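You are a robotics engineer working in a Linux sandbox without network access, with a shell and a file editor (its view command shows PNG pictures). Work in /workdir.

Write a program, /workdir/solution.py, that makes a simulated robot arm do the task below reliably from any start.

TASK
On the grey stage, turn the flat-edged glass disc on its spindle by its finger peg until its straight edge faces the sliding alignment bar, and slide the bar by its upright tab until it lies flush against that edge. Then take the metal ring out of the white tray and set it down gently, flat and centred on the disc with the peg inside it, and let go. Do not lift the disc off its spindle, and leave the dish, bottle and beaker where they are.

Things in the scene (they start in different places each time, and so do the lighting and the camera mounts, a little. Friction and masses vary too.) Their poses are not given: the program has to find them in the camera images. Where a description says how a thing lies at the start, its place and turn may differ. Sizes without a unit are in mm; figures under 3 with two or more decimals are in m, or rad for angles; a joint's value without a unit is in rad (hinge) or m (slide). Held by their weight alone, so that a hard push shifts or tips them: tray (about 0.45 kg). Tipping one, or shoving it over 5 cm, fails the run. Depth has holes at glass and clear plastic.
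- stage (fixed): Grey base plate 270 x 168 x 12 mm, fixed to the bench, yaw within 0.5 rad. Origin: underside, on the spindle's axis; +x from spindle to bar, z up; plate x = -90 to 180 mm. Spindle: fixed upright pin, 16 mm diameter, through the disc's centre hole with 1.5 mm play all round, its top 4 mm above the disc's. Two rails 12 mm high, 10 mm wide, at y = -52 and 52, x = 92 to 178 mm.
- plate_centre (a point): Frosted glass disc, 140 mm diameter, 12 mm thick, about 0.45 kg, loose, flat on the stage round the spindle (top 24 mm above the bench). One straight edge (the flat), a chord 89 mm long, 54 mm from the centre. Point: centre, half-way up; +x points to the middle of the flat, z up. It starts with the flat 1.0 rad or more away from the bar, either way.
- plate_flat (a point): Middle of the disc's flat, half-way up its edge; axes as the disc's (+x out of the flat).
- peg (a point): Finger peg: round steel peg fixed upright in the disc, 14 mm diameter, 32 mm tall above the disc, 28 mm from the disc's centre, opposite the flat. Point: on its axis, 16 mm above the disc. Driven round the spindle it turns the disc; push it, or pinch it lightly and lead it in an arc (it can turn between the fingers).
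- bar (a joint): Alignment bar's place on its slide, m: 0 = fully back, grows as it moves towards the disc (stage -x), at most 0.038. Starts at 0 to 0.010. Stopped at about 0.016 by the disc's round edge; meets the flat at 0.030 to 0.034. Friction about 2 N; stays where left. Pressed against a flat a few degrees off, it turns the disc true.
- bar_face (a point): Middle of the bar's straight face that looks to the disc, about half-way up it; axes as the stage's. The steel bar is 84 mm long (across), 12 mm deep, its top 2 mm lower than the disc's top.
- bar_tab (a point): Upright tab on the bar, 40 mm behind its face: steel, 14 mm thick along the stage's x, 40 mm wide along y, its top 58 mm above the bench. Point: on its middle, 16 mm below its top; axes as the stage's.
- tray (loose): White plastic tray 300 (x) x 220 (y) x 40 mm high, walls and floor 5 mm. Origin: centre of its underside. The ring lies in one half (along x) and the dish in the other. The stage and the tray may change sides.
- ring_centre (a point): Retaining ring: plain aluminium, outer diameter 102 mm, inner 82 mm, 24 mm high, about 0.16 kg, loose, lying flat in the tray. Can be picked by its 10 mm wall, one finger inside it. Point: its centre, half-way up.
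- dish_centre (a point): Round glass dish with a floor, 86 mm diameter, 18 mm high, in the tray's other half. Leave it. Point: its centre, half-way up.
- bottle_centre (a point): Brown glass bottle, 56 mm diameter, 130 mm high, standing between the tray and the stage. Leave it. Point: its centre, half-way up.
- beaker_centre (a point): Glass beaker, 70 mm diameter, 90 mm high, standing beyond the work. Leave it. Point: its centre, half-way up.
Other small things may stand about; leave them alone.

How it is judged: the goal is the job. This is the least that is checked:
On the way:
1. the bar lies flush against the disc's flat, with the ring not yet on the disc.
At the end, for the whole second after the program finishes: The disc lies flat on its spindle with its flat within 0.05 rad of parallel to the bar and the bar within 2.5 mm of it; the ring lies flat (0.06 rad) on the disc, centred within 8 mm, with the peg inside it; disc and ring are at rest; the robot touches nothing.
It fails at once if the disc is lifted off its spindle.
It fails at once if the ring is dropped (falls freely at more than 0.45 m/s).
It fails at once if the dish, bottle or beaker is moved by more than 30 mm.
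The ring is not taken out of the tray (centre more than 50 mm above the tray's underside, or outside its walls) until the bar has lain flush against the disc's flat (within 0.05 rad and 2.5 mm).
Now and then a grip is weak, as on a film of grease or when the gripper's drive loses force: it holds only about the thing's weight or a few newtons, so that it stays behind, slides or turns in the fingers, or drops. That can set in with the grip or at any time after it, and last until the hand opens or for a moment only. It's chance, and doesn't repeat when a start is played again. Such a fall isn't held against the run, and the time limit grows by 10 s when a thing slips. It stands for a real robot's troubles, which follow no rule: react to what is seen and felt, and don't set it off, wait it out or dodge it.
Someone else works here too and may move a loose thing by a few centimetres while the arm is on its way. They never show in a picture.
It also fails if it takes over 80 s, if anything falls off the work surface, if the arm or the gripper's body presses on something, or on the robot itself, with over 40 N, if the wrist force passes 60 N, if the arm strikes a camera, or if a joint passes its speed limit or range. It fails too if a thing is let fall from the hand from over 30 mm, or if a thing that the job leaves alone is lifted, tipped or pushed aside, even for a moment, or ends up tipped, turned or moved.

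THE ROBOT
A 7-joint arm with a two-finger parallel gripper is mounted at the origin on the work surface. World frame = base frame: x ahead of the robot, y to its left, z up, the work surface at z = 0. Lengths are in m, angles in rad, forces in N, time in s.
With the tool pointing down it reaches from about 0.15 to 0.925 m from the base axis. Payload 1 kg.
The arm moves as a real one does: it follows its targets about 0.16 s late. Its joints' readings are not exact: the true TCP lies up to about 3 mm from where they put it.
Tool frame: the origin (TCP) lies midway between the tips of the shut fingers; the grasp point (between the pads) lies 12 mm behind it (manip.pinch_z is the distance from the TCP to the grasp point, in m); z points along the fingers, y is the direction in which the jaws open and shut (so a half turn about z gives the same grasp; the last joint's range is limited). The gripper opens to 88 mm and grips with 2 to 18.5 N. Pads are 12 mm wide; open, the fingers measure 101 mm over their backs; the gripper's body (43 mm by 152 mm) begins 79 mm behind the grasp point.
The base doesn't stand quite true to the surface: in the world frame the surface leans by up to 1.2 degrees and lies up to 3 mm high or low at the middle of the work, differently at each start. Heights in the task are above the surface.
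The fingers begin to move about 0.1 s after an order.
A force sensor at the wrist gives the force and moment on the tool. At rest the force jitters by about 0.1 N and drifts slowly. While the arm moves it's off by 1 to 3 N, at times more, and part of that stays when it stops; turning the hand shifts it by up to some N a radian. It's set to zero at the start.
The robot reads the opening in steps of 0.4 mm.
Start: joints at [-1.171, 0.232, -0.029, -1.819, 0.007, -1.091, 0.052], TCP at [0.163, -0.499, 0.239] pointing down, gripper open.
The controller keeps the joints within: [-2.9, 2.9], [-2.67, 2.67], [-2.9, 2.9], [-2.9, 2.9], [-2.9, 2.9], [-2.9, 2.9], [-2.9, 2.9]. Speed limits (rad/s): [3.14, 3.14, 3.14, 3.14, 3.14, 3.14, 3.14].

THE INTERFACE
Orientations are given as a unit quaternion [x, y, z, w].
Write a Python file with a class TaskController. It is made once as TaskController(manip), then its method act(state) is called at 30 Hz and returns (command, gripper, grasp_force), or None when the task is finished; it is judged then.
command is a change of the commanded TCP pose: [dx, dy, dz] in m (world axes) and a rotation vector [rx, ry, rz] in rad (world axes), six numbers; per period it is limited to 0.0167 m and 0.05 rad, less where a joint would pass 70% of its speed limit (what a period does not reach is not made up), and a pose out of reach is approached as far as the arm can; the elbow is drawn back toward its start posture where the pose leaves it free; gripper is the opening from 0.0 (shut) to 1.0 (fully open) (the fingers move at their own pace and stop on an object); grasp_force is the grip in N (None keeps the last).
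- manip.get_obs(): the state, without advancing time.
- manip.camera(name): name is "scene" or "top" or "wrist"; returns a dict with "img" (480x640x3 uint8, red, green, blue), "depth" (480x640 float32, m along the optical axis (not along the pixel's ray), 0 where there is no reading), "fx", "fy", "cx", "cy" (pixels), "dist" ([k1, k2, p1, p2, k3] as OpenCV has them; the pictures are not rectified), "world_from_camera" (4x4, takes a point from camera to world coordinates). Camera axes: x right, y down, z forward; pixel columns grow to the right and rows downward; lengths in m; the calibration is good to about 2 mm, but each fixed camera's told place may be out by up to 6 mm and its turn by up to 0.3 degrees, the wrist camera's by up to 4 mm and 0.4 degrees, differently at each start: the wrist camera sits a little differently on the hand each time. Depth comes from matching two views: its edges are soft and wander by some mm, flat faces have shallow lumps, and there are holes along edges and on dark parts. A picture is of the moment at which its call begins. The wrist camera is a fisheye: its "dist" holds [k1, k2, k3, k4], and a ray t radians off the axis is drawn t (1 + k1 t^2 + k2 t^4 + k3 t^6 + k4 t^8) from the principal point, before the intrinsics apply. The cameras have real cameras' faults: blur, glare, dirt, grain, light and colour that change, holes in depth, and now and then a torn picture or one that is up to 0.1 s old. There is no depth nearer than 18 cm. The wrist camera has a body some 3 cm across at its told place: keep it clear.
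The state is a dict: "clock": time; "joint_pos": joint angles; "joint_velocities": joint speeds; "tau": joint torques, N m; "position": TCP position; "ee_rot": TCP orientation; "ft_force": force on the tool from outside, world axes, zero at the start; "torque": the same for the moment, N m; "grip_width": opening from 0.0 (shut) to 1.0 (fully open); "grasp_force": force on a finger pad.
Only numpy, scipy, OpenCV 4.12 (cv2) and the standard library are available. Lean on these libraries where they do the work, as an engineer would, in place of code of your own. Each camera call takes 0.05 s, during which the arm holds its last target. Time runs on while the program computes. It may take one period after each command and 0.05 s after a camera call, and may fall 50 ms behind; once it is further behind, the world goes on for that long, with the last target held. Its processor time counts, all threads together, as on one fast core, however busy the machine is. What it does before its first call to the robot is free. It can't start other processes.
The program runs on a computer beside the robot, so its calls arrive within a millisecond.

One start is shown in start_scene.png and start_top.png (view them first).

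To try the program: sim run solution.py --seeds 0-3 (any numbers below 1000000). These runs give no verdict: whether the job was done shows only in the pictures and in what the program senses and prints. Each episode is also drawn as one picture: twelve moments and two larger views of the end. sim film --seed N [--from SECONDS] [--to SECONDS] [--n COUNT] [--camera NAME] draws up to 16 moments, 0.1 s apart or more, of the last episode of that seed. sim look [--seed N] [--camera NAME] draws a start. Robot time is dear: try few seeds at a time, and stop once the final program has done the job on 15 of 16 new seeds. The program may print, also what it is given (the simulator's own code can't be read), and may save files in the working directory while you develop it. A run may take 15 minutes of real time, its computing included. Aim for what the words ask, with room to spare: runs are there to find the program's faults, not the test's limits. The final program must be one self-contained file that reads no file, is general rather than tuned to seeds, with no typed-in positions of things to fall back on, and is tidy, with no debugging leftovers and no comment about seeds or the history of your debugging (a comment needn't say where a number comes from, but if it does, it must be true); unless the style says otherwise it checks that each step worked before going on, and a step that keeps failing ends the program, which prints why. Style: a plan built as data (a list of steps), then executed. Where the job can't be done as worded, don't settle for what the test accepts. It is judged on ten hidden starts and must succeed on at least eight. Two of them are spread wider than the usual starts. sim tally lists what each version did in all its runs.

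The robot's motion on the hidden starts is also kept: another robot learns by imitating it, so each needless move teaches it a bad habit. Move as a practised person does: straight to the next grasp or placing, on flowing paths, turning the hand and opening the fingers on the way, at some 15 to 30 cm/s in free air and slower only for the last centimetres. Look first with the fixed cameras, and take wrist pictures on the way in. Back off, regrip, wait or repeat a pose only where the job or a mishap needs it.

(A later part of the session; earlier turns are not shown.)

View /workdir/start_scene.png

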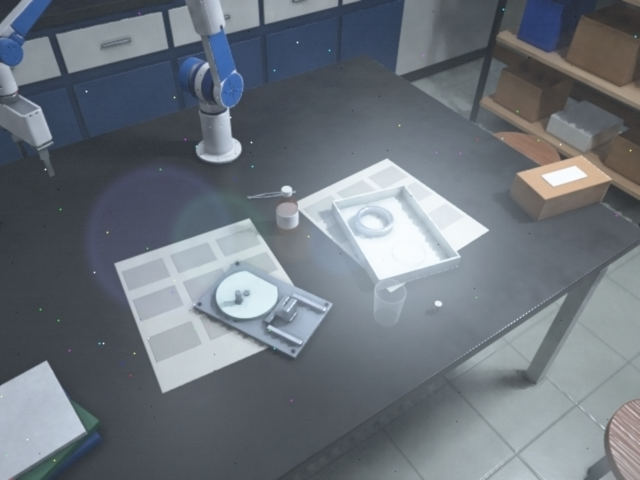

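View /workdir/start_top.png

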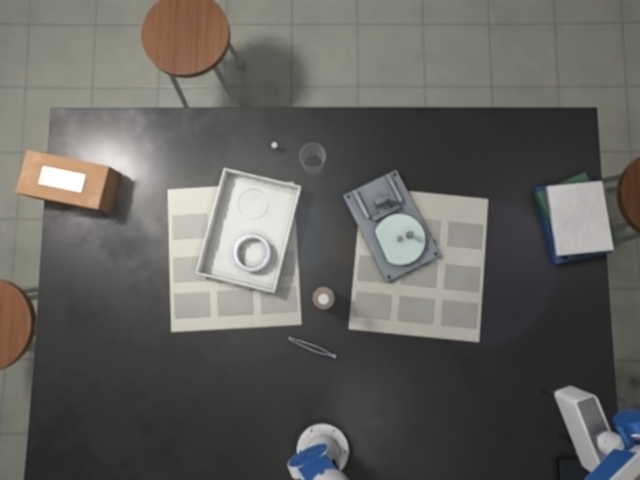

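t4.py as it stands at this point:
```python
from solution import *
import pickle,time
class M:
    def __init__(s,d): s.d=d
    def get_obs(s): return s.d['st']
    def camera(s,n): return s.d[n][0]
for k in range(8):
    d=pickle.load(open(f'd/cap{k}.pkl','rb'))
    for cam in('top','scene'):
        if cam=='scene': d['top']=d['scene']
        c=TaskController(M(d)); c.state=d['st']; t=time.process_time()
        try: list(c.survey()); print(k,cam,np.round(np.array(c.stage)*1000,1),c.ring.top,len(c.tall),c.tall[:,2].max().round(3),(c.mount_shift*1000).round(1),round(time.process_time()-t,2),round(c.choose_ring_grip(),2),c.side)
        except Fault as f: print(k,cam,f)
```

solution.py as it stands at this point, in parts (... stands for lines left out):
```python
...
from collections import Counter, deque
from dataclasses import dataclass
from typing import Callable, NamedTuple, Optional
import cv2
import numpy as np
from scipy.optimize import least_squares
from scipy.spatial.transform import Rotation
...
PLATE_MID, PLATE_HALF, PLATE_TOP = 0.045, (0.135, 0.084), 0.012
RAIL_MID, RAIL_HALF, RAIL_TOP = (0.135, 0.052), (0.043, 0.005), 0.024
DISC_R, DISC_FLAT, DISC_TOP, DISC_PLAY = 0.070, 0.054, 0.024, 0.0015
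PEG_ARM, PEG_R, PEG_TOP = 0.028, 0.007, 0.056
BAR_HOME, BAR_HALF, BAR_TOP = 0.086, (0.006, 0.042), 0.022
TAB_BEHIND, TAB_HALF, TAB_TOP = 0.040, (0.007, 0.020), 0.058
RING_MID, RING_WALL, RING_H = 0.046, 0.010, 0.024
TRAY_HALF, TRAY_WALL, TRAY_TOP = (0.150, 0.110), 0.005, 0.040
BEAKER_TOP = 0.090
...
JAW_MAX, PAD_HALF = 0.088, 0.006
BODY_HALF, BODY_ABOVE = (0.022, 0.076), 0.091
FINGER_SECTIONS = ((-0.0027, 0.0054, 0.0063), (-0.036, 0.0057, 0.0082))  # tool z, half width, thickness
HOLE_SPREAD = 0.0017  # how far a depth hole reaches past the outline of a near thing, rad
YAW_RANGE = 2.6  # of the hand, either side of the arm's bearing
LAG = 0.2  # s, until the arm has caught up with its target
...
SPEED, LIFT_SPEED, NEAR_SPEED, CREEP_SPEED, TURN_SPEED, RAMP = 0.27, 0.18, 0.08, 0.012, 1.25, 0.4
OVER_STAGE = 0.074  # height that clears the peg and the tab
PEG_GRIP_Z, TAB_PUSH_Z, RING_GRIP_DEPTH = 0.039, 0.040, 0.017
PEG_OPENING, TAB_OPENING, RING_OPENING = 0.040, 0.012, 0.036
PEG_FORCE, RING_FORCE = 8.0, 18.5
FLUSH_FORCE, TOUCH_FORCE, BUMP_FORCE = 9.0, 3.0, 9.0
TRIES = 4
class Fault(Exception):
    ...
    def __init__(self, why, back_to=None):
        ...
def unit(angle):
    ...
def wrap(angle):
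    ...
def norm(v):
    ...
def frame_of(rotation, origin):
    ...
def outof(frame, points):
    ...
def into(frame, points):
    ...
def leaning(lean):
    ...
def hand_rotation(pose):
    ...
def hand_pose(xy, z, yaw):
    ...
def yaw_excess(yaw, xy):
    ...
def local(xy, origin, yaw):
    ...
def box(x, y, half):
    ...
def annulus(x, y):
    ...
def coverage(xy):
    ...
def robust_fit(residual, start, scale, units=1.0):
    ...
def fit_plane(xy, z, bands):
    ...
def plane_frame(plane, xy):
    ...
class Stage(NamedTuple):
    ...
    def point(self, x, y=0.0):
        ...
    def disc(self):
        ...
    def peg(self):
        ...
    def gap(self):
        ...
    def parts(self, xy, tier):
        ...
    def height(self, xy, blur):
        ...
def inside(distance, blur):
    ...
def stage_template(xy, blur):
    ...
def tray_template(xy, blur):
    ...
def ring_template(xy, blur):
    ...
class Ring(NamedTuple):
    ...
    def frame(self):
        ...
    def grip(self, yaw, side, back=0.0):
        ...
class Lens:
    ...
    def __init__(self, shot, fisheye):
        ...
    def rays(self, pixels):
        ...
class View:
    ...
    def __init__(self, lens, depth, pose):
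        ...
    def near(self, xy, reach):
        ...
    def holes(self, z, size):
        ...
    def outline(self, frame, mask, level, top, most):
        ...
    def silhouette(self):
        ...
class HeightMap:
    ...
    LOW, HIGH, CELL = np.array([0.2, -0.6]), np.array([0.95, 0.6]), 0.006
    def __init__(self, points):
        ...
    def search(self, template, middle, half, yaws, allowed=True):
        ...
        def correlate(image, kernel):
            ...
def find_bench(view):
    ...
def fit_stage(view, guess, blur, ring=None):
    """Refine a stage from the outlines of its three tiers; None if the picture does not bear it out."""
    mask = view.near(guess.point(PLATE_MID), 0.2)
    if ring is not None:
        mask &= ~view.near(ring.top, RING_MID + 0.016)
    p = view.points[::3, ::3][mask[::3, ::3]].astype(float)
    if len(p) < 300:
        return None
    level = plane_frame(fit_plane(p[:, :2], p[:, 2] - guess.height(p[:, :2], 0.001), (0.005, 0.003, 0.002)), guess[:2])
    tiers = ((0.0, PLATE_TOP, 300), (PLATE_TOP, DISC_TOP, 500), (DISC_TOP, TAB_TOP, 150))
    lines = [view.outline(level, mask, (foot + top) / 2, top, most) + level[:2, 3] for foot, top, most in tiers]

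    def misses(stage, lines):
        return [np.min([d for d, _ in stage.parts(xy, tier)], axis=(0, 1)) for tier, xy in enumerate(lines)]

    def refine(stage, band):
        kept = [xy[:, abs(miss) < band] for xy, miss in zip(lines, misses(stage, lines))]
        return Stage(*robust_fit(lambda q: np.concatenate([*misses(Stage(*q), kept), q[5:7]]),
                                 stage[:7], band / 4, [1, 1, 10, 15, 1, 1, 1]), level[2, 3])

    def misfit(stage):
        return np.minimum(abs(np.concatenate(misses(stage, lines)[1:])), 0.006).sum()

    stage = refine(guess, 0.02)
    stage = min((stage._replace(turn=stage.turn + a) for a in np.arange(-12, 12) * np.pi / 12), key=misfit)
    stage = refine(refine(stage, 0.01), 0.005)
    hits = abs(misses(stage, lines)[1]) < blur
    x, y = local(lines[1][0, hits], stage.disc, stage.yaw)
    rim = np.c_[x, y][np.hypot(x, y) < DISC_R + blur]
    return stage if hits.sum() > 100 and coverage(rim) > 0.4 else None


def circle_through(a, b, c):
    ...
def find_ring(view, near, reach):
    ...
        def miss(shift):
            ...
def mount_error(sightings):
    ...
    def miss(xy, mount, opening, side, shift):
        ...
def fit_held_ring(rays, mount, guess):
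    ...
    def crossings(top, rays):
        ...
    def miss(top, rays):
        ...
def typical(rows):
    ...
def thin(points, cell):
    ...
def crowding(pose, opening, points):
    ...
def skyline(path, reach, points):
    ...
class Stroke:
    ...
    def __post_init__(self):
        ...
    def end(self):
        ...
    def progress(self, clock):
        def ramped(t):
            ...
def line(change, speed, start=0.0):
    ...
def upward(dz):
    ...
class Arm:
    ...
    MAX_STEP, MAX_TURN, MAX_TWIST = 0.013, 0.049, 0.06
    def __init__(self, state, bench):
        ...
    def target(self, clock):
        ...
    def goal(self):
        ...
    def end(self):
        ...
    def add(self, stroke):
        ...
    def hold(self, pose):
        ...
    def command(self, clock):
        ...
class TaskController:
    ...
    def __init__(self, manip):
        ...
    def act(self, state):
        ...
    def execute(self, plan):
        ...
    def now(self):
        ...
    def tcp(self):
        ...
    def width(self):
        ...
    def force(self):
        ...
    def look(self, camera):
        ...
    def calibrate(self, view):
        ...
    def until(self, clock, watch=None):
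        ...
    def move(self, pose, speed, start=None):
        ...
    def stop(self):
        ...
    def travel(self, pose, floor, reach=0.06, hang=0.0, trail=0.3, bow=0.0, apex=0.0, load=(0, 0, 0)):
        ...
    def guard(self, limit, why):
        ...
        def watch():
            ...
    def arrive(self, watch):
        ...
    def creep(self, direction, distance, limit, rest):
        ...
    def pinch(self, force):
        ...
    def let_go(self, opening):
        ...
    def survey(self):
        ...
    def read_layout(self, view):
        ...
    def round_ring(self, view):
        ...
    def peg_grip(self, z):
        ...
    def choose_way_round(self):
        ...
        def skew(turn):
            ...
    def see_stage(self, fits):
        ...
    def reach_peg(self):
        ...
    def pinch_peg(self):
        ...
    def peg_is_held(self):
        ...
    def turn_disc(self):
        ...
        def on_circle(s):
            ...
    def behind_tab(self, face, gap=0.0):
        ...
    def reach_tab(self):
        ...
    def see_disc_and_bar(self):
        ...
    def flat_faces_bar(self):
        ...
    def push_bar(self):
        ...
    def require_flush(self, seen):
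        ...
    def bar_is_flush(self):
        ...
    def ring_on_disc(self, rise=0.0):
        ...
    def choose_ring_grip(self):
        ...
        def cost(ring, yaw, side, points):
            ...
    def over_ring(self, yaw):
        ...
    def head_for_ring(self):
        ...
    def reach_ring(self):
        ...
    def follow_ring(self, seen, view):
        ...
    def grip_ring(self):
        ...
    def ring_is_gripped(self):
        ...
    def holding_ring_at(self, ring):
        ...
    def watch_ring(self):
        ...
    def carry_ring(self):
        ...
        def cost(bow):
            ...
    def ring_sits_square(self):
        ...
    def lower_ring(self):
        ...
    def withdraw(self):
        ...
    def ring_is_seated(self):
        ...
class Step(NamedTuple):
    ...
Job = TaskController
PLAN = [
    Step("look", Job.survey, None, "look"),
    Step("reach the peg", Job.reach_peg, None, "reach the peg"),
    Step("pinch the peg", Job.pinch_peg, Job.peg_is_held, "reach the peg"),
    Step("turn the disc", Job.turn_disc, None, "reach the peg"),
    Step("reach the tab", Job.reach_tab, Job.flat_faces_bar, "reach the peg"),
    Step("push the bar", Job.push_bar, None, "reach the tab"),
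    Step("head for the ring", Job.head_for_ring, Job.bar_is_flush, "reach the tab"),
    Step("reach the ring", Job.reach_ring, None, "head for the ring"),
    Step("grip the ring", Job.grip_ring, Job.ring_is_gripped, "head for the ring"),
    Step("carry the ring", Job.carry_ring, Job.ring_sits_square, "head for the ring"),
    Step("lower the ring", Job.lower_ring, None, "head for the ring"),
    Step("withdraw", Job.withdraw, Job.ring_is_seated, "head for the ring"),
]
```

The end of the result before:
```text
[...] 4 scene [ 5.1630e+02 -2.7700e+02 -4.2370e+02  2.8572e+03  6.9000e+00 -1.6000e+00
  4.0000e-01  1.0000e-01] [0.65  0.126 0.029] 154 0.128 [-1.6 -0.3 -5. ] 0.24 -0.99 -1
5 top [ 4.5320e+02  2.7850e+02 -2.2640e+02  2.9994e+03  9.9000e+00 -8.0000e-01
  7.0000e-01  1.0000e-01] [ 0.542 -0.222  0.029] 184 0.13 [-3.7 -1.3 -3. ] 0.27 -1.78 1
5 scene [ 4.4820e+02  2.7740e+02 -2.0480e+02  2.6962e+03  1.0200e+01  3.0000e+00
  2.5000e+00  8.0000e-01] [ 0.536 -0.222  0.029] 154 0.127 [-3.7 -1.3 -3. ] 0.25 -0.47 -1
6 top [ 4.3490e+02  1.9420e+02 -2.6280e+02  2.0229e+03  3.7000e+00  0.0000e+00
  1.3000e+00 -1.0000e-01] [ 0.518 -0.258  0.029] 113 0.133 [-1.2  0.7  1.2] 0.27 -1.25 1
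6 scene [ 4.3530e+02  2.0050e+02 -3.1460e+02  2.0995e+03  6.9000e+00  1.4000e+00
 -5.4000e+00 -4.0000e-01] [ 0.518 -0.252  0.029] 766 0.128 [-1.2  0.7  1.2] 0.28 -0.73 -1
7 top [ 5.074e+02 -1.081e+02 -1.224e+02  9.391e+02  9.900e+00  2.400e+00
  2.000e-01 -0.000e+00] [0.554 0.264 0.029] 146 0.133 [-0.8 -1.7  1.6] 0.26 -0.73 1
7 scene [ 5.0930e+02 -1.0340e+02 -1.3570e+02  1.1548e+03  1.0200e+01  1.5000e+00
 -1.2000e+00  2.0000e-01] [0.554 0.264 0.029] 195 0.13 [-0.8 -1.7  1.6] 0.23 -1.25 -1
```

```bash
cd /workdir; python3 - <<'E'
s=open('/workdir/solution.py').read()
a=s.index("    def refine(stage, band):"); b=s.index("    hits = abs(misses")
s=s[:a]+'''    def refine(stage, band, free):
        """Fit the first `free` numbers of a stage to the sight lines that pass within `band` of it."""
        kept = [xy[:, abs(miss) < band] for xy, miss in zip(lines, misses(stage, lines))]

        def residual(q):
            trial = Stage(*q, *stage[free:])
            return np.concatenate([*misses(trial, kept), np.tile([trial.play_x, trial.play_y], 12)])
        return Stage(*robust_fit(residual, stage[:free], band / 4, [1, 1, 10, 15, 1, 1, 1][:free]), *stage[free:])

    stage = refine(guess._replace(play_x=0.0, play_y=0.0, z=level[2, 3]), 0.02, 3)
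    p = view.points[mask & view.near(stage.disc, DISC_R + 0.005)]
    p = into(level, p[::len(p) // 1200 + 1].astype(float)) + [*level[:2, 3], 0]
    stage = min((stage._replace(turn=stage.turn + a) for a in np.arange(-12, 12) * np.pi / 12),
                key=lambda trial: np.sum(abs(trial.height(p[:, :2], 2 * blur) - p[:, 2])))
    stage = refine(refine(stage, 0.015, 5), 0.005, 7)
'''+s[b:]
open('/workdir/solution.py','w').write(s)
E
sed -i '2a np.set_printoptions(suppress=True,linewidth=200)' t4.py; python3 t4.py
cat > t5.py <<'E'
from solution import *
import pickle
ims=[]
for k in range(8):
    c=pickle.load(open(f'd/cap{k}.pkl','rb'))['wrist'][0]; im=c['img'][...,::-1].copy()
    cv2.drawContours(im,cv2.findContours((c['depth']==0).astype(np.uint8),cv2.RETR_LIST,1)[0],-1,(0,0,255),1); ims.append(im[240:,:500])
cv2.imwrite('d/w.png',np.vstack([np.hstack(ims[i:i+2]) for i in (0,2,4,6)]))
E
python3 t5.py
```

View /workdir/d/w.png

```text
0 top [ 462.5 -216.4 -381.7 2835.     8.1   -0.    -0.3    0.4] [0.686 0.198 0.029] 187 0.131 [ 1.7 -1.1 -1.7] 0.27 -0.73 -1
0 scene [ 453.2 -208.5 -417.2 2728.4    6.3   -0.1   -0.1    0.2] [0.674 0.204 0.029] 200 0.126 [ 1.7 -1.1 -1.7] 0.23 -0.73 1
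1 top [ 528.5  154.1   71.1 2929.3    7.8    0.5    0.4   -0.3] [ 0.464 -0.294  0.029] 149 0.131 [-1.2 -0.5  0.5] 0.25 -1.25 1
1 scene [ 526.2  158.1   76.6 2816.3    3.8    0.3    0.     0.1] [ 0.458 -0.294  0.029] 203 0.128 [-1.2 -0.5  0.5] 0.24 -0.47 1
2 top [  462.4  -223.8  -482.3 -1603.4     0.5     0.6    -0.2     0.2] [0.584 0.198 0.029] 184 0.133 [ 1.  -1.7  1.4] 0.26 -0.73 -1
2 scene [  455.2  -224.8  -467.  -1603.     -0.3    -0.1     0.1    -0.2] [0.572 0.204 0.029] 193 0.131 [ 1.  -1.7  1.4] 0.25 -0.73 -1
3 top [ 494.7  111.7  449.3 2378.1    6.5    0.     0.2   -0.2] [ 0.626 -0.15   0.029] 165 0.132 [ 0.7  2.4 -1.2] 0.25 -1.78 1
3 scene [ 496.3  105.   432.6 2266.8    5.3    0.1    0.3   -0.2] [ 0.62  -0.156  0.029] 153 0.131 [ 0.7  2.4 -1.2] 0.25 -0.73 1
4 top [ 514.3 -278.  -432.6 2909.     8.1    0.1    0.6    0.1] [0.656 0.12  0.029] 102 0.133 [-1.6 -0.3 -5. ] 0.26 -0.99 1
4 scene [ 515.8 -276.6 -423.5 2864.6    5.7   -0.4    0.2    0.1] [0.65  0.126 0.029] 154 0.128 [-1.6 -0.3 -5. ] 0.23 -0.99 -1
5 top [ 453.   278.7 -226.8 3004.1    9.7   -0.4    0.3    0.1] [ 0.542 -0.222  0.029] 184 0.13 [-3.7 -1.3 -3. ] 0.24 -1.78 1
5 scene [  450.9   276.3  -203.3 -1033.5    13.1     0.7    -0.5     0.8] [ 0.536 -0.222  0.029] 154 0.127 [-3.7 -1.3 -3. ] 0.24 -0.47 -1
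6 top [ 435.   194.6 -265.3 2033.3    3.7    0.     0.4   -0.1] [ 0.518 -0.258  0.029] 113 0.133 [-1.2  0.7  1.2] 0.24 -1.25 1
6 scene [ 434.6  196.4 -290.4 2141.7    4.1    0.1   -0.3   -0.4] [ 0.518 -0.252  0.029] 766 0.128 [-1.2  0.7  1.2] 0.24 -0.73 -1
7 top [ 508.  -108.  -123.   963.2   10.4    0.8    0.2   -0. ] [0.554 0.264 0.029] 146 0.133 [-0.8 -1.7  1.6] 0.25 -0.73 1
7 scene [ 509.6 -103.8 -132.9 1150.1   10.6    0.5   -0.3    0.2] [0.554 0.264 0.029] 195 0.13 [-0.8 -1.7  1.6] 0.25 -1.25 -1
```

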